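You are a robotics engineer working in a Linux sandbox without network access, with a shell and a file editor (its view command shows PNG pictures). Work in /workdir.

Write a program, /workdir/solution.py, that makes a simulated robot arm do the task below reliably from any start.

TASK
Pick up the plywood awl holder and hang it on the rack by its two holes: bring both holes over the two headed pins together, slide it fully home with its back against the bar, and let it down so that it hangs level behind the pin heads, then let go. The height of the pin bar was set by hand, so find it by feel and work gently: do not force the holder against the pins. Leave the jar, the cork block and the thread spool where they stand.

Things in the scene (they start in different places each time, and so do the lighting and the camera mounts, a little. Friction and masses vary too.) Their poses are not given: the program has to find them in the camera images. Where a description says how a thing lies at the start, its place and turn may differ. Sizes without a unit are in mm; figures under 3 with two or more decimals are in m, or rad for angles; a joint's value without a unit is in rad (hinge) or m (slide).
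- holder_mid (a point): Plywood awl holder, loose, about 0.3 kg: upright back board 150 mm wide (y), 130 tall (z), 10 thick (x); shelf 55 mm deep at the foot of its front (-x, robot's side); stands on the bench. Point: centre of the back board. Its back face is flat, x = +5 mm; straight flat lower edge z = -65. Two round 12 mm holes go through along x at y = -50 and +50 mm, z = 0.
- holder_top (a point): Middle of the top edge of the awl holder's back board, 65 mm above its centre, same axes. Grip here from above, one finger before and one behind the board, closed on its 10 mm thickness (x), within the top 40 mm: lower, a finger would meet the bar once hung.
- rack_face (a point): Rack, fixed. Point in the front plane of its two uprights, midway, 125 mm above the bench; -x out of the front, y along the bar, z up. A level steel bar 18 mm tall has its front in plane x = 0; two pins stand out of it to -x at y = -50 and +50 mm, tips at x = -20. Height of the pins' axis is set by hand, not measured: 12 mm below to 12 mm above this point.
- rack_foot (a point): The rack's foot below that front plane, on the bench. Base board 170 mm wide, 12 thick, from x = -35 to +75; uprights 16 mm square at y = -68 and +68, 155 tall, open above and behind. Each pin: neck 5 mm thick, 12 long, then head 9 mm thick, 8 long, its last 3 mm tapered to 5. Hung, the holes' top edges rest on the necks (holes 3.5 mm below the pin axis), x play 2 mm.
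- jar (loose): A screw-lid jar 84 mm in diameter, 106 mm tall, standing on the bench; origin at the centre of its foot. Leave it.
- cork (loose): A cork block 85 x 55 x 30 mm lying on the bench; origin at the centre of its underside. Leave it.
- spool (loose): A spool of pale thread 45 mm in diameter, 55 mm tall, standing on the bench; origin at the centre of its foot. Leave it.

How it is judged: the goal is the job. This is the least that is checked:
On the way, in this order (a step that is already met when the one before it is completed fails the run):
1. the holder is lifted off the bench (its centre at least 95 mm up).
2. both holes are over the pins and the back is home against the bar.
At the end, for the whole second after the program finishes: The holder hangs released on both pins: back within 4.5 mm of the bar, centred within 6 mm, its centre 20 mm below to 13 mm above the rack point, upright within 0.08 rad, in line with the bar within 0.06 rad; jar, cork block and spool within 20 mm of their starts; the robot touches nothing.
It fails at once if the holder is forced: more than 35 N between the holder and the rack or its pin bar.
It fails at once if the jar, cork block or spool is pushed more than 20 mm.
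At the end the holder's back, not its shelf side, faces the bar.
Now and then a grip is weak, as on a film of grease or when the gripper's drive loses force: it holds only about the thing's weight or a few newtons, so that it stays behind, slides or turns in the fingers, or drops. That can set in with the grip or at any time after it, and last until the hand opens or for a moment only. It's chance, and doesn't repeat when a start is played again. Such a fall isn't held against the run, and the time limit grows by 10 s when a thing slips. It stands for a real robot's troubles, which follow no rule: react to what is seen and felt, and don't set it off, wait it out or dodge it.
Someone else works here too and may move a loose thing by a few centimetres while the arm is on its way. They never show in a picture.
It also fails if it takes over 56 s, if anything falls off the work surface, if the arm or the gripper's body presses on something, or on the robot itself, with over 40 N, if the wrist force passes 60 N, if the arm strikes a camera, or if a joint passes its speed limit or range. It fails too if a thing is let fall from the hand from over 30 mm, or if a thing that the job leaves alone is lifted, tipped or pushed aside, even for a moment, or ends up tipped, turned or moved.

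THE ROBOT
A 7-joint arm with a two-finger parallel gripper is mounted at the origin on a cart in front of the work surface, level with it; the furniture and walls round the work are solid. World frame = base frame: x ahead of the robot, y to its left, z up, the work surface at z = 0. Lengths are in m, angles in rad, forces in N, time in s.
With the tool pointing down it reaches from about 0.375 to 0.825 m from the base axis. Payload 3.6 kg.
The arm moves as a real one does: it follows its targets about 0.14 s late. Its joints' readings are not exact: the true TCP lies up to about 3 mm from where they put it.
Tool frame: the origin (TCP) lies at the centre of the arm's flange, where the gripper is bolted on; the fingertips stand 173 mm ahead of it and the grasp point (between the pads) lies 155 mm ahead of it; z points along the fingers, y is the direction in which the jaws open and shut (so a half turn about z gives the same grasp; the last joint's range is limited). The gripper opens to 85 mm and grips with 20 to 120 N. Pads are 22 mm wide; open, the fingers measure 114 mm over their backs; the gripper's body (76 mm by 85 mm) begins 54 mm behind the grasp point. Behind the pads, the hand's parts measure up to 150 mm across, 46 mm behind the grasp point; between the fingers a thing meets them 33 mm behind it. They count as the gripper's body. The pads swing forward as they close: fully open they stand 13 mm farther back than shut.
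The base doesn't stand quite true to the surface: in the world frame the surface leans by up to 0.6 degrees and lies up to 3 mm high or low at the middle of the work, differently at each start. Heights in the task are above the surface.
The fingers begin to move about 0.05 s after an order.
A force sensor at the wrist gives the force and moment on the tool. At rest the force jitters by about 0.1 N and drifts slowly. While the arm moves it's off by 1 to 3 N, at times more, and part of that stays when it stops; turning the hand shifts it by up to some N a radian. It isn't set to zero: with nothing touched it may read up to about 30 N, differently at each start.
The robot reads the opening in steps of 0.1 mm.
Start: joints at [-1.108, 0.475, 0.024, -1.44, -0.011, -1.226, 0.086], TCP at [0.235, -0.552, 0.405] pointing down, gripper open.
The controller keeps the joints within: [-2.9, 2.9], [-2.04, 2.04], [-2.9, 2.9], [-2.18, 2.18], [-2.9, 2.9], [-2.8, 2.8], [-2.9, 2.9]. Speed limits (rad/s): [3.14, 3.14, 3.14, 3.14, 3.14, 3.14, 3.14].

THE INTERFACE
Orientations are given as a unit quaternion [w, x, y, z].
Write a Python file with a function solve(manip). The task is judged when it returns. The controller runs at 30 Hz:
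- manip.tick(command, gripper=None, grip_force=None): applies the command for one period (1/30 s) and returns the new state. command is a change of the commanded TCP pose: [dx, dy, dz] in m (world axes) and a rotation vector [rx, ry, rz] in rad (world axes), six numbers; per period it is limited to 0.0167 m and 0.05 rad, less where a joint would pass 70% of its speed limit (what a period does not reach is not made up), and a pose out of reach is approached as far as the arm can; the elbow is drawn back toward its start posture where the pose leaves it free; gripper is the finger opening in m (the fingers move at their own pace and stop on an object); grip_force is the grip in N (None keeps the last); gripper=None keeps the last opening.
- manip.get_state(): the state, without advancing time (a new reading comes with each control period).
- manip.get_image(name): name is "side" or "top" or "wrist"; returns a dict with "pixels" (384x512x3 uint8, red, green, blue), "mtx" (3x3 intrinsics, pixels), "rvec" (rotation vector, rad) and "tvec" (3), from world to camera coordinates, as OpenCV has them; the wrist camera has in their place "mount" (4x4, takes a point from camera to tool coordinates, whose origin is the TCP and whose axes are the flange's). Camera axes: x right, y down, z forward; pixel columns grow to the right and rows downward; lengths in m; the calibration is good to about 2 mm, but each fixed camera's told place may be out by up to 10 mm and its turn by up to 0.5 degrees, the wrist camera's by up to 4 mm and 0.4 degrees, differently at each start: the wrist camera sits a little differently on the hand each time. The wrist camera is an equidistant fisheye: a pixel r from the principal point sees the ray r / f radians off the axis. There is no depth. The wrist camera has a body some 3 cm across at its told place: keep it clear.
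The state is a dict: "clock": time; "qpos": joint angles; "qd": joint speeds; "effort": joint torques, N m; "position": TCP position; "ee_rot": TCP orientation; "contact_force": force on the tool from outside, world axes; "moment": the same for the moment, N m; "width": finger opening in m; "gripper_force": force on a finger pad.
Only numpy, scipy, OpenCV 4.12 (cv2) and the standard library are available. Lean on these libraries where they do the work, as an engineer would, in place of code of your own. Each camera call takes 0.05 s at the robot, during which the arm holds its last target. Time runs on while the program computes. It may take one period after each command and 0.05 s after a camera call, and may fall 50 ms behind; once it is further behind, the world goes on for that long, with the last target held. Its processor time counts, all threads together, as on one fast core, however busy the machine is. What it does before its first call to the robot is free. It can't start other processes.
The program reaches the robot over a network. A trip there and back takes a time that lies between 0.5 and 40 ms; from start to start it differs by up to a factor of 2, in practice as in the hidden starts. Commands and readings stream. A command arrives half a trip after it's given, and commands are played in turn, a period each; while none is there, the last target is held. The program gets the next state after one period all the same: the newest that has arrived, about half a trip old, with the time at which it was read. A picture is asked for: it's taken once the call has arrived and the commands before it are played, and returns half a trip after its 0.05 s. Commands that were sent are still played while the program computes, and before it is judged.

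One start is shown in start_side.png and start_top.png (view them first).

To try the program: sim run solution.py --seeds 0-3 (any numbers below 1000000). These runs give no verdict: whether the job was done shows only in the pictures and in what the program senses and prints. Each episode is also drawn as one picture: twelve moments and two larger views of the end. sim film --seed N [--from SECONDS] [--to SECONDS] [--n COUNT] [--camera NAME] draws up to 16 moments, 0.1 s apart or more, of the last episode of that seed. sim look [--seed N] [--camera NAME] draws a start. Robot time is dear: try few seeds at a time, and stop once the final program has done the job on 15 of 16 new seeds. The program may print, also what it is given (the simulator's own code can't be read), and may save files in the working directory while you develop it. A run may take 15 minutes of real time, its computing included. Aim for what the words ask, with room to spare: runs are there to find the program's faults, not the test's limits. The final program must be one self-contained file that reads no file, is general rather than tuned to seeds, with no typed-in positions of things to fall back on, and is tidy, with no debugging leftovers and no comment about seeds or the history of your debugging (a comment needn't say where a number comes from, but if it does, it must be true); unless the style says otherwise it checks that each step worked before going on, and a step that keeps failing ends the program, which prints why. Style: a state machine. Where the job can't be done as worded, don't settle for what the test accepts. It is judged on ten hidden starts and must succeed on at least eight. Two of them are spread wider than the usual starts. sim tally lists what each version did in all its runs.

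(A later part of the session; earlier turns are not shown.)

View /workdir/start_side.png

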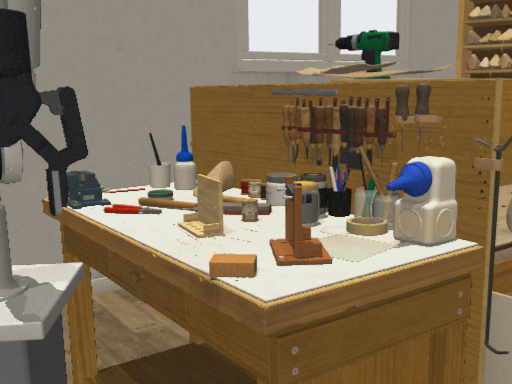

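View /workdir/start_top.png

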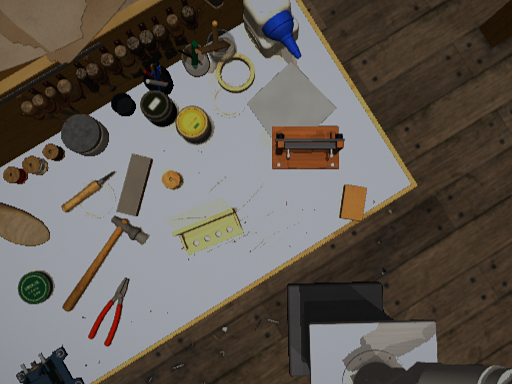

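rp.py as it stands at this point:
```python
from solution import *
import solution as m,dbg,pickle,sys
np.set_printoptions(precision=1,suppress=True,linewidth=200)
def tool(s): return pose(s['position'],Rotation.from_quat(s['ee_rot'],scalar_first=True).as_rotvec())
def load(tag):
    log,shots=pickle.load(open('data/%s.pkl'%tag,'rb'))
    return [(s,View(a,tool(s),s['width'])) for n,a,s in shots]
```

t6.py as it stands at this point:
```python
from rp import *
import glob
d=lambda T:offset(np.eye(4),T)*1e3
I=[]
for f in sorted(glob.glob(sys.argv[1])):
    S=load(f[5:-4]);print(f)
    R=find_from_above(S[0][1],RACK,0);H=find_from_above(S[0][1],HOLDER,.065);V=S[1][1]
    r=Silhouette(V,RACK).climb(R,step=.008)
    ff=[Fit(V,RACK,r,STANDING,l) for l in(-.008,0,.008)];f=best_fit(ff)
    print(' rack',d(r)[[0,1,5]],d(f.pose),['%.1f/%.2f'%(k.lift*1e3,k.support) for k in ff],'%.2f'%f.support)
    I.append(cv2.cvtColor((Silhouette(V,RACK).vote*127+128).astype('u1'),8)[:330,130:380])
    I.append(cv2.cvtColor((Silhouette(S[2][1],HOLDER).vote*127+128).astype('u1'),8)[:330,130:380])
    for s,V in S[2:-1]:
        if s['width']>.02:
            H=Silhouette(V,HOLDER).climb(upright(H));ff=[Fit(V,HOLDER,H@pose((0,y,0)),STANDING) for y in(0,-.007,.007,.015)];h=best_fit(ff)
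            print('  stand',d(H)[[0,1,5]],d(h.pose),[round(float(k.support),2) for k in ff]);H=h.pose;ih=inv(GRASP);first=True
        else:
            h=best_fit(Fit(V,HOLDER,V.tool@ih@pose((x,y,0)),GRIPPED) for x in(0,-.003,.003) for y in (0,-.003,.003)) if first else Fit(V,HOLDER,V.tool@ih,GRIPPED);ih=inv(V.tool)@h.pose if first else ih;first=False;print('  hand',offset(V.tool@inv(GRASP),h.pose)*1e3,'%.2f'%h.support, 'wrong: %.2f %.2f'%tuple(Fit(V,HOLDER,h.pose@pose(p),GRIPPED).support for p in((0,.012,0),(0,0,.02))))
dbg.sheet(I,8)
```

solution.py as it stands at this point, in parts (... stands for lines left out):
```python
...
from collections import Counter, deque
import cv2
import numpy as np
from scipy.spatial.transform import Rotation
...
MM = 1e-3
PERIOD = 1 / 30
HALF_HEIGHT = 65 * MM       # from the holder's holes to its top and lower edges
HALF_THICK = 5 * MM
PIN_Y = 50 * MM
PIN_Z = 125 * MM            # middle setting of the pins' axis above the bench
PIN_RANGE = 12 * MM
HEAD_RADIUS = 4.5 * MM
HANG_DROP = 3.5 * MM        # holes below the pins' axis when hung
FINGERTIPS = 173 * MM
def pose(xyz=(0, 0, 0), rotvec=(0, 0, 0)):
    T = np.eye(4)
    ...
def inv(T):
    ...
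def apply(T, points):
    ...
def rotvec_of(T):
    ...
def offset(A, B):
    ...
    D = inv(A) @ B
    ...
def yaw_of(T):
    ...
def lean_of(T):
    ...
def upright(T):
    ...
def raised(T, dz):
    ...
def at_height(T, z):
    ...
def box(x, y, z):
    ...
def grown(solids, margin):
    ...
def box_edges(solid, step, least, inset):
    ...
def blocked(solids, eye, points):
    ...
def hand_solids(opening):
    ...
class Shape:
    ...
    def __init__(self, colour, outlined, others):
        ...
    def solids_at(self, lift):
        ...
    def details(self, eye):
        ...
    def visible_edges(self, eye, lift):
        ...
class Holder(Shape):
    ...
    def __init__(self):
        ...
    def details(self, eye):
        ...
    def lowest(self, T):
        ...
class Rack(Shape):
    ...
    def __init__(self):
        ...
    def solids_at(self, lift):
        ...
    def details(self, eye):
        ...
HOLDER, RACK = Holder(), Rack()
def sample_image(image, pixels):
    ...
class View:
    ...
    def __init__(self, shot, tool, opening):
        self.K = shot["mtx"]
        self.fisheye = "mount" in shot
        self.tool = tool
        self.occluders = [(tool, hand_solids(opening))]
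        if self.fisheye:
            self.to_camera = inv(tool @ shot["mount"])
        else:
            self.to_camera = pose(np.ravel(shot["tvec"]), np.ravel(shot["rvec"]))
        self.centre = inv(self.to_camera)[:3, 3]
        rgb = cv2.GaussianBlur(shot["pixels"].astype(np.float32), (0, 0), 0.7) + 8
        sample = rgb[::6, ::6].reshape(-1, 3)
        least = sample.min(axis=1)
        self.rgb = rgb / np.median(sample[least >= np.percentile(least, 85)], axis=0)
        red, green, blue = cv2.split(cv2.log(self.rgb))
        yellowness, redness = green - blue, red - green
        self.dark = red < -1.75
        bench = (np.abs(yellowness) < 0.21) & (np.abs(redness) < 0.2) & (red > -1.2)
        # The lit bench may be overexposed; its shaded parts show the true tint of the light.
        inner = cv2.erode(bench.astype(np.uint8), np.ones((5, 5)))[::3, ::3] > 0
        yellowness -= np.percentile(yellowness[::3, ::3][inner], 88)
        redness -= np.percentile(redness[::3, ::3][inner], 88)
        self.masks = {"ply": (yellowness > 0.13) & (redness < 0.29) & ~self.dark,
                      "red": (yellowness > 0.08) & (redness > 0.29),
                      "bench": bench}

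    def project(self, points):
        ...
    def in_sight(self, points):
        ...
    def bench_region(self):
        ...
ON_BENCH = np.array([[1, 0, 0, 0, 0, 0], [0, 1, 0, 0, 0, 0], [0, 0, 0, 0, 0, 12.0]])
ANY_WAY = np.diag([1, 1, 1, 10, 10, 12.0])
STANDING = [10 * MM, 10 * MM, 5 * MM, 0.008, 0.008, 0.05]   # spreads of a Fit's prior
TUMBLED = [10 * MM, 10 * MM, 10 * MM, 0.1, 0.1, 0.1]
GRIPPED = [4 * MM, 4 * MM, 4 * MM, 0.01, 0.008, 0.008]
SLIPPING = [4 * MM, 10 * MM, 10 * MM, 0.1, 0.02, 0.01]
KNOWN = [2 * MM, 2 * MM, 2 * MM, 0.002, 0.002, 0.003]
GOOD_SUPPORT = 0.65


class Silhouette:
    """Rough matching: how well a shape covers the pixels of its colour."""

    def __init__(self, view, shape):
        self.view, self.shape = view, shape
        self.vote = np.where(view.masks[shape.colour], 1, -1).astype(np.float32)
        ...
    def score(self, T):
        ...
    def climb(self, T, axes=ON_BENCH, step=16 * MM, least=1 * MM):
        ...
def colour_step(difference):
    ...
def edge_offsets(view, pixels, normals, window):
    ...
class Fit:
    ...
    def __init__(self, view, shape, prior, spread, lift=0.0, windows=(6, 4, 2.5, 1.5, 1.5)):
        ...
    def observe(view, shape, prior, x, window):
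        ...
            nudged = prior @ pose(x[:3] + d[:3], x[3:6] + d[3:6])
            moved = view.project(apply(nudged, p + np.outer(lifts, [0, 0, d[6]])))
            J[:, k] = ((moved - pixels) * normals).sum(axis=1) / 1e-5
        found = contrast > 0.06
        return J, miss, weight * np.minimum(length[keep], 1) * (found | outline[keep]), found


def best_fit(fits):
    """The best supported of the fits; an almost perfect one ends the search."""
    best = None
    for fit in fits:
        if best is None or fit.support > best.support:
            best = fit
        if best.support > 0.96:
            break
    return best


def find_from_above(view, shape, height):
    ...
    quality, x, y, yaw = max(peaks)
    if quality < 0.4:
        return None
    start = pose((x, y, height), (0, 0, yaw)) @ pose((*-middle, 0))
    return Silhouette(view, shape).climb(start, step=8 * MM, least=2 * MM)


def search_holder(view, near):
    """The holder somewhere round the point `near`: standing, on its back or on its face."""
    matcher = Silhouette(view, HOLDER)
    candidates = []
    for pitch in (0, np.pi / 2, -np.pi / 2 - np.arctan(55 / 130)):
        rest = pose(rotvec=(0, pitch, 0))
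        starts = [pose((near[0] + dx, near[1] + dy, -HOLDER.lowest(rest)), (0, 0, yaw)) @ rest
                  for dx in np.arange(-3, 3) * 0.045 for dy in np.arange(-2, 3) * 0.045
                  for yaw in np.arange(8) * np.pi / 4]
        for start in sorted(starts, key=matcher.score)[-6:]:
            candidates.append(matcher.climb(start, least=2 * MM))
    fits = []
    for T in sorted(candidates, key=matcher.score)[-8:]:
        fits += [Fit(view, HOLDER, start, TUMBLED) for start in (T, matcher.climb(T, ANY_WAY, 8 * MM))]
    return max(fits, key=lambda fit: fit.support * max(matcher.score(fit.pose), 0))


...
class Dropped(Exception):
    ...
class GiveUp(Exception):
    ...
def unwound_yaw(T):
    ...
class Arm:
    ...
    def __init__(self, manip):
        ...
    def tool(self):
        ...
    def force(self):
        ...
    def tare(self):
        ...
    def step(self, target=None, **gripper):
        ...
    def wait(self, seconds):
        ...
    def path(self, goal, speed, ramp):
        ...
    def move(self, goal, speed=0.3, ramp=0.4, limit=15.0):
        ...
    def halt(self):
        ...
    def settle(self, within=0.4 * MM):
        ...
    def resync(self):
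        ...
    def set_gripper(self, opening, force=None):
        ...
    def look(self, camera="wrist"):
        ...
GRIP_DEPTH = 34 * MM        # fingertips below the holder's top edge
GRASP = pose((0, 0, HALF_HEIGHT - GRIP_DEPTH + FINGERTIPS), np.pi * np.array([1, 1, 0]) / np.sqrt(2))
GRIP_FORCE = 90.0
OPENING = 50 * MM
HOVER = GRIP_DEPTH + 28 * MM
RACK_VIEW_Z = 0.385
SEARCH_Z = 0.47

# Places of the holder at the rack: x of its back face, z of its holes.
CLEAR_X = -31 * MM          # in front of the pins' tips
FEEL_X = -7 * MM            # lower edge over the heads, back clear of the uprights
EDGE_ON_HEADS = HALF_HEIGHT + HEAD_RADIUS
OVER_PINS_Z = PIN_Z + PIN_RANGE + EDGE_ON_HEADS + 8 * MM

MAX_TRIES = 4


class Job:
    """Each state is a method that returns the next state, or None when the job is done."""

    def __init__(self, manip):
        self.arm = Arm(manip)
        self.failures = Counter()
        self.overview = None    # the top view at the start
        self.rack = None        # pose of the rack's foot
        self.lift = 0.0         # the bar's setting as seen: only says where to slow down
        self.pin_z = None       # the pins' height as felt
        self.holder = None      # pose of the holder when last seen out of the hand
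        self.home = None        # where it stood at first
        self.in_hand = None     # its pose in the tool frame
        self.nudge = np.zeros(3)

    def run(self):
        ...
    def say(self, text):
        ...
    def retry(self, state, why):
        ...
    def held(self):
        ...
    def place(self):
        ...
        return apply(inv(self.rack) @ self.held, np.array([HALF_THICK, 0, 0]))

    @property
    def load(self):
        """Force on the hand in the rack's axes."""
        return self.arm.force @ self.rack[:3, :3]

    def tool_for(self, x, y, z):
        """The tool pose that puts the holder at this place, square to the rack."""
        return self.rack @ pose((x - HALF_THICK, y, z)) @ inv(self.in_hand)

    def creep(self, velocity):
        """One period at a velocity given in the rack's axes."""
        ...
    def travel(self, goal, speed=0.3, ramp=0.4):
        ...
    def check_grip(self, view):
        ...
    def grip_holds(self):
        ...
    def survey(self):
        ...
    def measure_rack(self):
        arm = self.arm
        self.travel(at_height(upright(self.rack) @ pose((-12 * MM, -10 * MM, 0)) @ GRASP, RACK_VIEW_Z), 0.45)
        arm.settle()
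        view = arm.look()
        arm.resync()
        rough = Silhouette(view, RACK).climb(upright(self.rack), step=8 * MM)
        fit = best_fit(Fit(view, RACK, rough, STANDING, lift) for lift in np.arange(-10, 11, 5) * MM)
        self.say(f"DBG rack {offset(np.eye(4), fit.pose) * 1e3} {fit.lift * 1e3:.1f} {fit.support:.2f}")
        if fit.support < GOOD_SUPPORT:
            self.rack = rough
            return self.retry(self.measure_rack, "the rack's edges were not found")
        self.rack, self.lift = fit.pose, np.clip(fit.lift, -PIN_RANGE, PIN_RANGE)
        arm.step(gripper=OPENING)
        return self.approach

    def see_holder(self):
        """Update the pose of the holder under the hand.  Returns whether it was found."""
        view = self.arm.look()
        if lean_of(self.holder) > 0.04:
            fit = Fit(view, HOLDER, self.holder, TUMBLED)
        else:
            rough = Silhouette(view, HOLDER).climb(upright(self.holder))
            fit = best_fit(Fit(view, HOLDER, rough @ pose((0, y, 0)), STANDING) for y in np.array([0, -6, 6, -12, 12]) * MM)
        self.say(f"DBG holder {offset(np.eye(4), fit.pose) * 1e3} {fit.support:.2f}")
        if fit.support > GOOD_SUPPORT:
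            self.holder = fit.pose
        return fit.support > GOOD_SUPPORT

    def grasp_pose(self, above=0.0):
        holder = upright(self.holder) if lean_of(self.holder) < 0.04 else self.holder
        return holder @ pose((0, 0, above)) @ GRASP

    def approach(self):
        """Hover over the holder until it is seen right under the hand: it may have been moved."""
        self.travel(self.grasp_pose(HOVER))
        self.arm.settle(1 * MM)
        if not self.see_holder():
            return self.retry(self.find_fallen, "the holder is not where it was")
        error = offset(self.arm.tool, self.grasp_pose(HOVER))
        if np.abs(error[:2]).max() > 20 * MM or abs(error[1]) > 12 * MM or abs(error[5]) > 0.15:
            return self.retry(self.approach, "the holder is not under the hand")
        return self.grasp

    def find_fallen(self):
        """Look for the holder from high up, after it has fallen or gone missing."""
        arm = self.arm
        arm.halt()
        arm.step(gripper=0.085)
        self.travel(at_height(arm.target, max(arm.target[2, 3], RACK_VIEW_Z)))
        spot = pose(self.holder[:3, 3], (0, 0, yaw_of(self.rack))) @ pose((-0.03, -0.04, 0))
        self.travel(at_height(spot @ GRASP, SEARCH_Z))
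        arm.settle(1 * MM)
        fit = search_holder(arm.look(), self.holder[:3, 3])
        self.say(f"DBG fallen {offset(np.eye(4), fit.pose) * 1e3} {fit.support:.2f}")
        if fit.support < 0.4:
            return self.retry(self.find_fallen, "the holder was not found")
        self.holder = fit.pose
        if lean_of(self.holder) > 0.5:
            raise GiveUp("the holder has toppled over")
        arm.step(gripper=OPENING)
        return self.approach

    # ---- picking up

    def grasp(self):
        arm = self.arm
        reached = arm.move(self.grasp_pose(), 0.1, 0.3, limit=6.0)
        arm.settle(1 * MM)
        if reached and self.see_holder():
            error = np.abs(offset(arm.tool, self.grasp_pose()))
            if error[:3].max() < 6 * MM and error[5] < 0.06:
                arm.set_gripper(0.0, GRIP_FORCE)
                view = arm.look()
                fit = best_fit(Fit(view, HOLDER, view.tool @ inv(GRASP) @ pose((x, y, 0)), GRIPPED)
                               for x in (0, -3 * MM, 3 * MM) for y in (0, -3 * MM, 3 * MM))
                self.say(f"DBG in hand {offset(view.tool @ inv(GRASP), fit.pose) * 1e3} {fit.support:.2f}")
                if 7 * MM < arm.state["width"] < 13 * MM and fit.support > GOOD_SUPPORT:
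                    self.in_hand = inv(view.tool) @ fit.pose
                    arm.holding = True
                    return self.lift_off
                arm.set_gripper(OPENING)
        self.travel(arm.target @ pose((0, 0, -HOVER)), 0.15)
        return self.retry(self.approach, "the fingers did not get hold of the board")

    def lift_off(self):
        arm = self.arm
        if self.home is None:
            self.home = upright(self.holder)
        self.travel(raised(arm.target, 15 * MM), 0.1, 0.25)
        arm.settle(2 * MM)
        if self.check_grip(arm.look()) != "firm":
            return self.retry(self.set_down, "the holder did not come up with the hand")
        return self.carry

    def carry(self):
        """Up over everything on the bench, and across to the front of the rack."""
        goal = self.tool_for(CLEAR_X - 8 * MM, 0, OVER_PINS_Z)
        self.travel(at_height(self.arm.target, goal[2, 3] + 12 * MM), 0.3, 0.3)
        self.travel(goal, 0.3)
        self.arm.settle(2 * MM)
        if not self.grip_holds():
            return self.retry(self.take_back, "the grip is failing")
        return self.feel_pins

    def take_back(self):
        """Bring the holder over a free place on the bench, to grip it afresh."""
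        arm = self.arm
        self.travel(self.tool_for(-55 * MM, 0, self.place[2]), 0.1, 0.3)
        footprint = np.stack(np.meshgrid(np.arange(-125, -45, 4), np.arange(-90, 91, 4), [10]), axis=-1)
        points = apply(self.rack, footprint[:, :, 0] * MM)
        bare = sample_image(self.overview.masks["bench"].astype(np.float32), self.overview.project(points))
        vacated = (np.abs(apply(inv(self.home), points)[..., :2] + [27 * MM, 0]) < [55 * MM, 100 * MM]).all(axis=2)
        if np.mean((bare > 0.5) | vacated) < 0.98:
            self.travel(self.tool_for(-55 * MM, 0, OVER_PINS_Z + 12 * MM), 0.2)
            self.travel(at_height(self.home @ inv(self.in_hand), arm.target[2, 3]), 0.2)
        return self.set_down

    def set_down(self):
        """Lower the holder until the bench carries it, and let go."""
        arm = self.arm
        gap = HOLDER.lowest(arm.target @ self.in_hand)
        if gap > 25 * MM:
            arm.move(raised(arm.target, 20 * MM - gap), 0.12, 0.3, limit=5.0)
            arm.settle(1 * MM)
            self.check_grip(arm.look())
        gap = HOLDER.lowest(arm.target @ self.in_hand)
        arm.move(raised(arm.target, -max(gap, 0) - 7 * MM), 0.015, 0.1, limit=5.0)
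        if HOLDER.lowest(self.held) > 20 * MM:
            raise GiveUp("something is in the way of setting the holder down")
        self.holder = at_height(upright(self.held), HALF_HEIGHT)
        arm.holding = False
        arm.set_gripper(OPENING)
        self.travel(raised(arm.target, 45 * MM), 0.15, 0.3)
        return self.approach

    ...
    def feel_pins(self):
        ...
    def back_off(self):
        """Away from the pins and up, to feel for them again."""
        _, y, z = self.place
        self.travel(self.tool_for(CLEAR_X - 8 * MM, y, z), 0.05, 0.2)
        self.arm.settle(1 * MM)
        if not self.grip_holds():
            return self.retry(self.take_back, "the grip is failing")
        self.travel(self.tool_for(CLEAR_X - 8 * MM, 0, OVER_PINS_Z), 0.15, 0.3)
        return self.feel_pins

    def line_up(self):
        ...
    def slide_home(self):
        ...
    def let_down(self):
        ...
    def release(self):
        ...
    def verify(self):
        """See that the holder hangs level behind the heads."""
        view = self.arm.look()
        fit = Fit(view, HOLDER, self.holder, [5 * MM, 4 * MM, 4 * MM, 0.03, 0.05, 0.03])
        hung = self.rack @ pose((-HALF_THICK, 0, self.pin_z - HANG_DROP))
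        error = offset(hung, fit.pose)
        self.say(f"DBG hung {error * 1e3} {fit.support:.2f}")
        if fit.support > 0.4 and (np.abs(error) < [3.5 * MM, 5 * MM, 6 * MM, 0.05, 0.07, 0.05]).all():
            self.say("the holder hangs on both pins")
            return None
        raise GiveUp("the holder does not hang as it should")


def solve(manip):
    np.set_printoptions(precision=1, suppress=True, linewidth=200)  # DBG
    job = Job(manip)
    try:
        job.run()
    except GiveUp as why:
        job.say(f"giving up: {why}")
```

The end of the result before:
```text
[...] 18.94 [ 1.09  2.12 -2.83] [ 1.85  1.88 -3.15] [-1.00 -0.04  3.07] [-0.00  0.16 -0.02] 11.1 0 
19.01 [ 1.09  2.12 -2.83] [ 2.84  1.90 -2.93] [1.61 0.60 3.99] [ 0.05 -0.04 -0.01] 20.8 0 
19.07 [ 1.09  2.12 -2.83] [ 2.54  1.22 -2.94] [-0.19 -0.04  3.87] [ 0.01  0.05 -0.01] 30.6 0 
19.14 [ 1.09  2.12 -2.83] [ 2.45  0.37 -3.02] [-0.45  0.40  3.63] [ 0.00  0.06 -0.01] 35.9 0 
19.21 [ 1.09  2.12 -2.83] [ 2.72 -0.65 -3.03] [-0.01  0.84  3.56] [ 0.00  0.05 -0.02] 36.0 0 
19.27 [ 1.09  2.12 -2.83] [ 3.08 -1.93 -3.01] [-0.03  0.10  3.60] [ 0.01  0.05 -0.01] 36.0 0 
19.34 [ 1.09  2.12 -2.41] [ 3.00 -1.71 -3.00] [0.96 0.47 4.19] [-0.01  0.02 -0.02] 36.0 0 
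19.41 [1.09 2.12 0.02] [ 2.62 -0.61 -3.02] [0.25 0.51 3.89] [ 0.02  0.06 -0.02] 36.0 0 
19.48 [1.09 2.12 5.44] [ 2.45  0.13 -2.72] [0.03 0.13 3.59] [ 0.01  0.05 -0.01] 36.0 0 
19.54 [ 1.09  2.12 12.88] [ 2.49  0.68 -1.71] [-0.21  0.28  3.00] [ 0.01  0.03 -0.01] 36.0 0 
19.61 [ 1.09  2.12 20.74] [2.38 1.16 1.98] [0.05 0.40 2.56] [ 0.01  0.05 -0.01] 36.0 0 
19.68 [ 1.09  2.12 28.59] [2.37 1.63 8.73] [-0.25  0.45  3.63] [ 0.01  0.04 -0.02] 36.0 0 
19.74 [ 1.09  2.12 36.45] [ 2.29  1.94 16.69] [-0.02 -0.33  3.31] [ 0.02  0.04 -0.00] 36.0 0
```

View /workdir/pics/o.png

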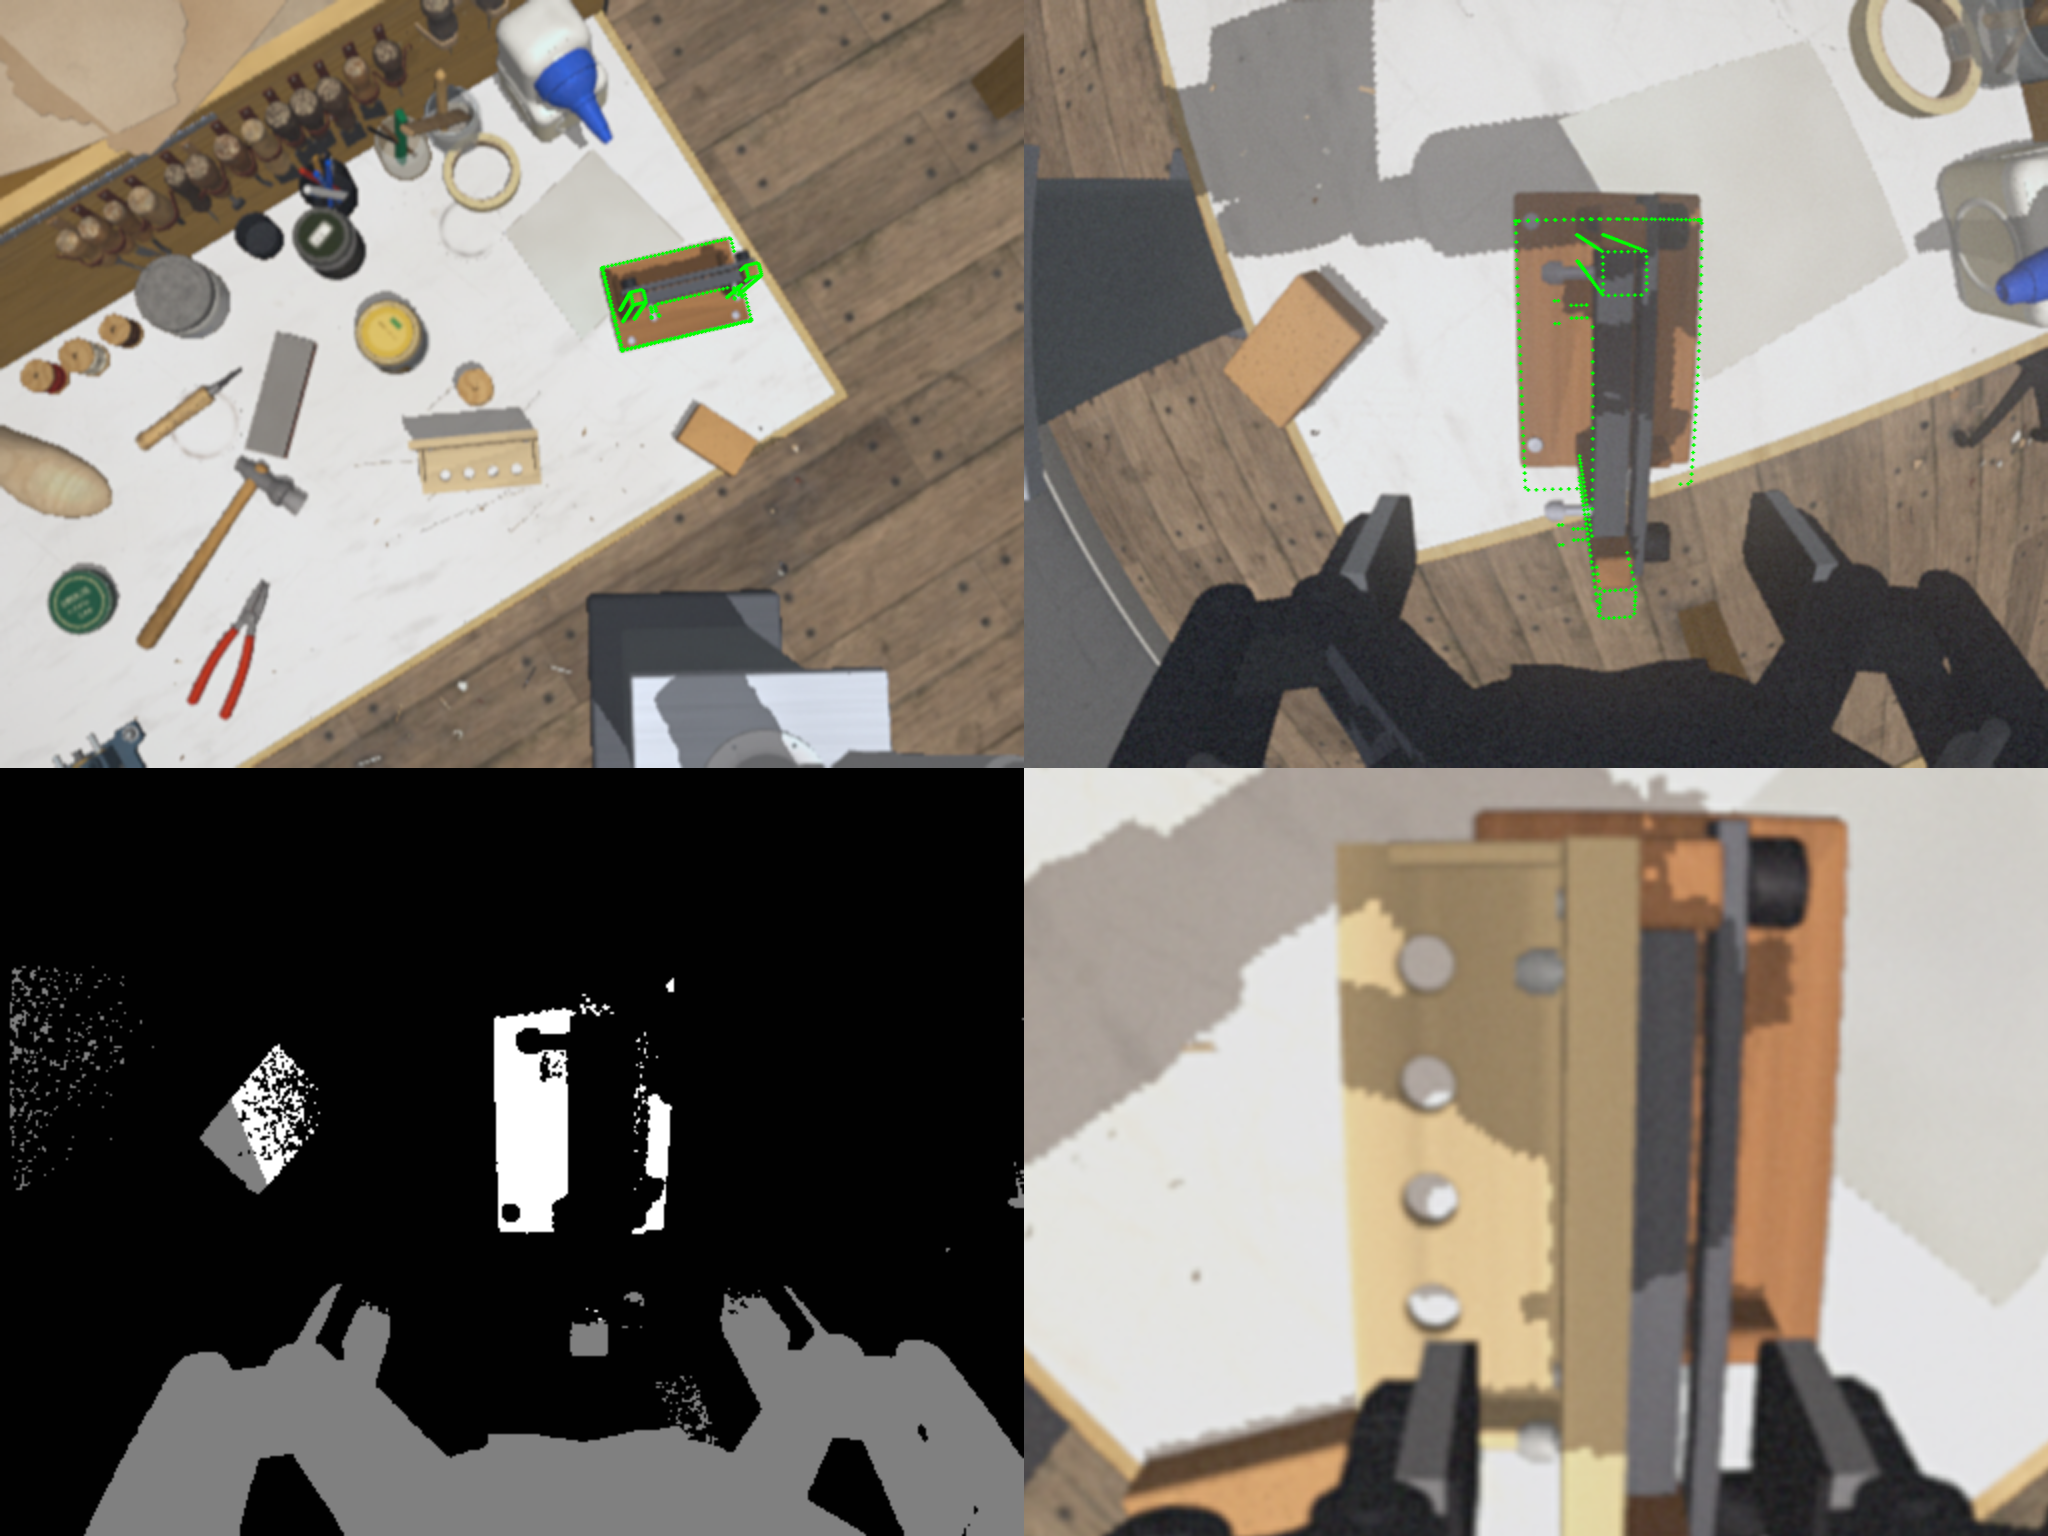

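```bash
cd /workdir; python3 - <<'E'
s=open('solution.py').read()
def rep(a,b):
    global s
    assert s.count(a)==1,a
    s=s.replace(a,b)
def between(a,b,new):
    global s
    i=s.index(a);j=s.index(b,i);s=s[:i]+new+s[j:]
between('        self.masks = {','                      "bench": bench}','''        reddish = redness > np.clip(0.8 * yellowness + 0.02, 0.1, 0.29)
        self.masks = {"ply": (yellowness > 0.11) & ~reddish & ~self.dark,
                      "red": (yellowness > 0.05) & reddish & ~self.dark,
''')
rep('''def best_fit(fits):
    """The best supported of the fits; an almost perfect one ends the search."""''','''def best_fit(fits, enough=0.96):
    """The best supported of the fits; one with enough support ends the search."""''')
rep('best.support > 0.96','best.support > enough')
rep('''def search_holder(''','''def refine_rack(view, guess):
    rough = Silhouette(view, RACK).climb(upright(guess), step=8 * MM)
    fit = best_fit((Fit(view, RACK, start @ pose((0, y, 0)), STANDING)
                    for y in np.array([0, -7, 7, -14, 14]) * MM for start in (rough, guess)), 0.7)
    start = at_height(upright(fit.pose), 0.0)
    return best_fit(Fit(view, RACK, start, STANDING, lift) for lift in np.arange(-10, 11, 5) * MM)


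def refine_holder(view, guess):
    if lean_of(guess) > LEANING:
        return best_fit(Fit(view, HOLDER, guess @ pose((x, y, 0)), TUMBLED)
                        for x in np.array([0, -4, 4]) * MM for y in np.array([0, -5, 5]) * MM)
    rough = Silhouette(view, HOLDER).climb(upright(guess))
    return best_fit(Fit(view, HOLDER, start @ pose((0, y, 0)), STANDING)
                    for y in np.array([0, -6, 6, -12, 12]) * MM for start in (rough, guess))


def search_holder(''')
rep('GOOD_SUPPORT = 0.65\n','GOOD_SUPPORT = 0.65\nLEANING = 0.04\n')
between('        rough = Silhouette(view, RACK).climb(upright(self.rack)','        self.say(f"DBG rack {','        fit = refine_rack(view, self.rack)\n')
rep('            self.rack = rough\n','            self.rack = fit.pose\n')
rep('''        self.rack, self.lift = fit.pose, np.clip(fit.lift, -PIN_RANGE, PIN_RANGE)
        arm.step(gripper=OPENING)
''','''        self.rack, self.lift = fit.pose, np.clip(fit.lift, -PIN_RANGE, PIN_RANGE)
''')
between('        view = self.arm.look()\n        if lean_of','        self.say(f"DBG holder','        fit = refine_holder(self.arm.look(), self.holder)\n')
between('    def grasp_pose','        self.arm.settle(1 * MM)\n        if not self.see_holder','''    def grasp_pose(self, above=0.0):
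        holder = upright(self.holder) if lean_of(self.holder) < LEANING else self.holder
        return holder @ pose((-self.off_centre, 0, above)) @ GRASP

    def opening(self):
        """Finger opening for the grasp: narrower where the rack is close behind the board."""
        x, y, z = apply(inv(self.rack) @ self.holder, np.array([0, 0, HALF_HEIGHT - GRIP_DEPTH]))
        if abs(y) > 0.1 or z > PIN_Z + self.lift + 22 * MM:
            return OPENING
        return np.clip(2 * (-x - 22 * MM), 17 * MM, OPENING)

    def approach(self):
        """Hover over the holder until it is seen right under the hand: it may have been moved."""
        self.arm.step(gripper=self.opening())
        self.travel(self.grasp_pose(HOVER))
''')
rep('''        if np.abs(error[:2]).max() > 20 * MM or abs(error[1]) > 12 * MM or abs(error[5]) > 0.15:''',
'''        if abs(error[0]) > 25 * MM or abs(error[1]) > 0.28 * self.opening() or abs(error[5]) > 0.15:''')
rep('''        arm.step(gripper=OPENING)
        return self.approach

    # ---- picking''','''        return self.approach

    # ---- picking''')
between('    def grasp(self):','    def take_back','''    def grasp(self):
        """Bring the fingers down on both sides of the board."""
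        arm = self.arm
        reached = arm.move(self.grasp_pose(), 0.1, 0.3, limit=6.0)
        arm.settle(1 * MM)
        if reached and self.see_holder():
            error = np.abs(offset(arm.tool, self.grasp_pose()))
            if error[:3].max() < 6 * MM and error[5] < 0.06:
                return self.close
        return self.retry(self.withdraw, "the fingers did not come round the board")

    def close(self):
        arm = self.arm
        arm.set_gripper(0.0, GRIP_FORCE)
        view = arm.look()
        expected = view.tool @ inv(GRASP)
        fit = best_fit(Fit(view, HOLDER, expected @ pose((x, y, 0)), GRIPPED)
                       for y in np.array([0, -3, 3]) * MM for x in np.array([0, -3, 3]) * MM)
        self.say(f"DBG in hand {offset(expected, fit.pose) * 1e3} {fit.support:.2f}")
        if not 7 * MM < arm.state["width"] < 13 * MM or fit.support < GOOD_SUPPORT:
            arm.set_gripper(self.opening())
            return self.retry(self.withdraw, "the fingers did not close on the board")
        self.in_hand = inv(view.tool) @ fit.pose
        self.off_centre = offset(expected, fit.pose)[0]
        arm.holding = True
        x, y, z = self.place
        on_pins = self.pin_z and x > -20 * MM and np.hypot(y, z - self.pin_z) < 10 * MM
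        return self.reseat if on_pins else self.lift_off

    def withdraw(self):
        self.travel(self.arm.target @ pose((0, 0, -HOVER)), 0.15)
        return self.approach

    def lift_off(self):
        arm = self.arm
        if self.home is None:
            self.home = upright(self.holder)
        self.travel(raised(arm.target, 15 * MM), 0.1, 0.25)
        arm.settle(2 * MM)
        if self.check_grip(arm.look()) != "firm" or self.grip_is_weak:
            return self.retry(self.set_down, "the grip is too weak to lift the holder")
        x, y, z = self.place
        if x > CLEAR_X - 8 * MM and abs(y) < 0.15:
            self.travel(pose(self.rack[:3, 0] * (CLEAR_X - 12 * MM - x)) @ arm.target, 0.06, 0.25)
        return self.carry

    def carry(self):
        """Up over everything on the bench, and across to the front of the rack."""
        goal = self.tool_for(CLEAR_X - 8 * MM, 0, CARRY_Z)
        self.travel(at_height(self.arm.target, goal[2, 3]), 0.3, 0.3)
        if self.grip_is_weak:
            return self.retry(self.set_down, "the grip is failing")
        self.travel(goal, 0.3)
        self.arm.settle(2 * MM)
        if not self.grip_holds() or self.grip_is_weak:
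            return self.retry(self.take_back, "the grip is failing")
        return self.feel_pins

''')
rep("OVER_PINS_Z + 12 * MM), 0.2)","CARRY_Z), 0.2)")
rep("\nMAX_TRIES = 4","CARRY_Z = 165 * MM + HALF_HEIGHT    # clears the uprights\n\nMAX_TRIES = 5")
rep('''        arm.set_gripper(OPENING)
        self.travel(raised(arm.target, 45 * MM), 0.15, 0.3)
        return self.approach
''','''        arm.set_gripper(self.opening())
        if not self.see_holder():
            return self.retry(self.find_fallen, "the holder is not where it was")
        return self.grasp
''')
rep('''        self.nudge = np.zeros(3)
''','''        self.off_centre = 0.0   # how far off the jaws' middle the camera sees a gripped board
        self.nudge = np.zeros(3)    # correction of the aim, learnt from the pins' tapers
''')
rep('''    def tool_for(''','''    @property
    def grip_is_weak(self):
        return max(s["gripper_force"] for s in self.arm.recent) < 0.65 * GRIP_FORCE

    def tool_for(''')
between('        fit = Fit(view, HOLDER, self.holder, [5','def solve','''        hung = self.rack @ pose((-HALF_THICK, 0, self.pin_z - HANG_DROP))
        fit = best_fit((Fit(view, HOLDER, hung @ pose((x, y, 0)), HANGING)
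                        for x in np.arange(0, -17, -4) * MM for y in np.array([0, -3, 3]) * MM), 0.9)
        error = offset(hung, fit.pose)
        self.say(f"DBG hung {error * 1e3} {fit.support:.2f}")
        if fit.support < GOOD_SUPPORT:
            return self.retry(self.find_fallen, "the holder is not seen on the rack")
        if (np.abs(error) > [3 * MM, 4.5 * MM, 6 * MM, 0.05, 0.06, 0.04]).any():
            self.holder = fit.pose
            return self.retry(self.approach, "the holder does not hang level behind the heads")
        self.say("the holder hangs on both pins")
        return None

    def reseat(self):
        """Gripped again on the pins: lift it clear of them, to slide it home once more."""
        self.arm.move(self.tool_for(self.place[0], 0, self.pin_z), 0.008, 0.2, limit=12.0)
        self.arm.settle()
        self.arm.tare()
        return self.slide_home


''')
rep("KNOWN = [","HANGING = [5 * MM, 4 * MM, 4 * MM, 0.02, 0.04, 0.03]\nKNOWN = [")
open('solution.py','w').write(s)
E
cat > t6.py <<'E'
from rp import *
import glob,time
d=lambda T:offset(np.eye(4),T)*1e3
I=[]
for f in sorted(glob.glob(sys.argv[1])):
    S=load(f[5:-4])
    R=find_from_above(S[0][1],RACK,0);H=find_from_above(S[0][1],HOLDER,.065);V=S[1][1]
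    t=time.process_time();r=refine_rack(V,R);t1=time.process_time();h=refine_holder(S[2][1],H)
    print(f[5:-4],(d(R)-d(r.pose))[[0,1,5]],(d(Silhouette(V,RACK).climb(R,step=.008))-d(r.pose))[[0,1,5]],d(r.pose),'%.1f %.2f'%(r.lift*1e3,r.support),'|',(d(Silhouette(S[2][1],HOLDER).climb(H))-d(h.pose))[[0,1,5]],'%.2f  t %.2f %.2f'%(h.support,t1-t,time.process_time()-t1))
    I.append(cv2.cvtColor((Silhouette(V,RACK).vote*127+128).astype('u1'),8)[:330,130:380])
    I.append(cv2.cvtColor((Silhouette(S[2][1],HOLDER).vote*127+128).astype('u1'),8)[:330,130:380])
dbg.sheet(I,8)
E
python3 t6.py 'data/[abc]_*.pkl'
```

View /workdir/pics/o.png

```text
a_29046 [-5.3 16.   5.9] [ 0.7 -0.   5.9] [635.8 132.8  -3.    0.5  13.5 275.6] 8.5 0.89 | [ 0.9 -1.2  2.1] 0.97  t 0.11 0.03
a_29404 [  6.2   2.6 -21.9] [ 0.2 -0.4 14.1] [ 674.3  171.6    0.3    5.5   10.  -283.6] 3.1 0.90 | [ 0.2 -0.6  5.9] 1.00  t 0.10 0.03
b_25657 [-0.  -3.3 -2.3] [-0.   0.7 -2.3] [665.  185.3   0.7  -1.2  12.6 -69.7] 5.1 0.86 | [-0.3 -1.2 -0. ] 0.97  t 0.10 0.02
b_26209 [ 4.1  1.  -3.9] [ 0.1  1.  -3.9] [ 601.4  238.2   -0.6    3.6   -1.4 -157.5] -11.0 0.94 | [-0.4  0.1  2.6] 1.00  t 0.10 0.02
b_28364 [ 1.3 -7.6 -6.3] [ 0.3 -0.6  5.7] [603.7 147.6  -3.    1.7  -0.7  54.3] 0.3 0.96 | [-0.5 -0.  -6.1] 0.99  t 0.10 0.03
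b_28947 [ -2.7  -2.2 -10.3] [ 0.3 -0.2 13.7] [ 613.2  244.3   -6.4    7.     3.5 -127.2] -1.1 0.93 | [-0.  -0.7 -7.2] 1.00  t 0.10 0.03
b_29153 [ -9.7   4.2 -14.5] [-0.7  2.2 21.5] [ 552.1  225.    -3.    -2.6   10.5 -243. ] 8.2 0.94 | [ 0.4 -1.4  5.3] 0.97  t 0.11 0.03
b_29818 [ 7.8  4.6 10.4] [ -0.2   0.6 -13.6] [ 682.7  139.6   -5.     7.3   -0.9 -243.8] -6.1 0.84 | [-0.2  0.2  7.5] 1.00  t 0.10 0.03
c_26692 [  0.3   7.1 -19.1] [0.3 0.1 4.9] [ 572.1  172.1    1.8   -3.3   -0.7 -190.4] 4.6 0.87 | [-0.4 -0.9 -2.1] 0.95  t 0.09 0.10
c_27669 [ 2.2  6.3 -4.3] [-0.8  0.3 -4.3] [ 643.3   94.9   -4.6    4.5   14.9 -205.1] 5.2 0.94 | [ 1.  -2.   7.4] 0.92  t 0.10 0.11
c_27742 [-14.8   4.8  -2.7] [-0.8  0.8 -2.7] [ 642.2  140.4   -6.    -3.7   -6.7 -278.8] -8.0 0.92 | [-0.5 -0.2 16.3] 0.99  t 0.11 0.03
c_28247 [ -0.1  -2.1 -13. ] [-0.1 -0.1 11. ] [628.6 129.9  -2.9  -1.5   2.5 174.4] -0.5 0.91 | [ -20.     5.2 -346.3] 0.56  t 0.09 0.11
c_28947 [ -2.8  -2.2 -10. ] [-0.8  0.8 14. ] [ 613.2  244.3   -6.2    6.9    3.5 -127.4] -1.0 0.92 | [-0.   0.5 -5.1] 0.79  t 0.10 0.10
c_29383 [ 3.6  4.8 12.6] [-0.4  0.8 12.6] [ 566.9  217.3   -3.4    1.6    4.8 -270.1] 6.3 0.96 | [ 2.7 -9.4 -4.2] 1.00  t 0.05 0.03
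c_29524 [  8.7   2.5 -11.9] [0.7 0.5 0.1] [611.7 133.3  -3.4   6.4  10.5 173.4] -1.9 0.81 | [ -0.4  -0.3 -11.9] 0.97  t 0.10 0.04
c_30032 [ -0.9  10.9 -10.6] [  0.1  -0.1 -10.6] [608.3  83.   -0.6  -0.5   3.6 220.1] 6.9 0.93 | [0. 0. 0.] 0.00  t 0.11 0.07
c_30328 [6.5 5.8 2.1] [ 0.5 -0.2  2.1] [ 577.   193.3   -1.1    7.7    7.6 -139.5] 3.4 0.87 | [-2.2 -5.  -8.3] 0.97  t 0.11 0.03
```

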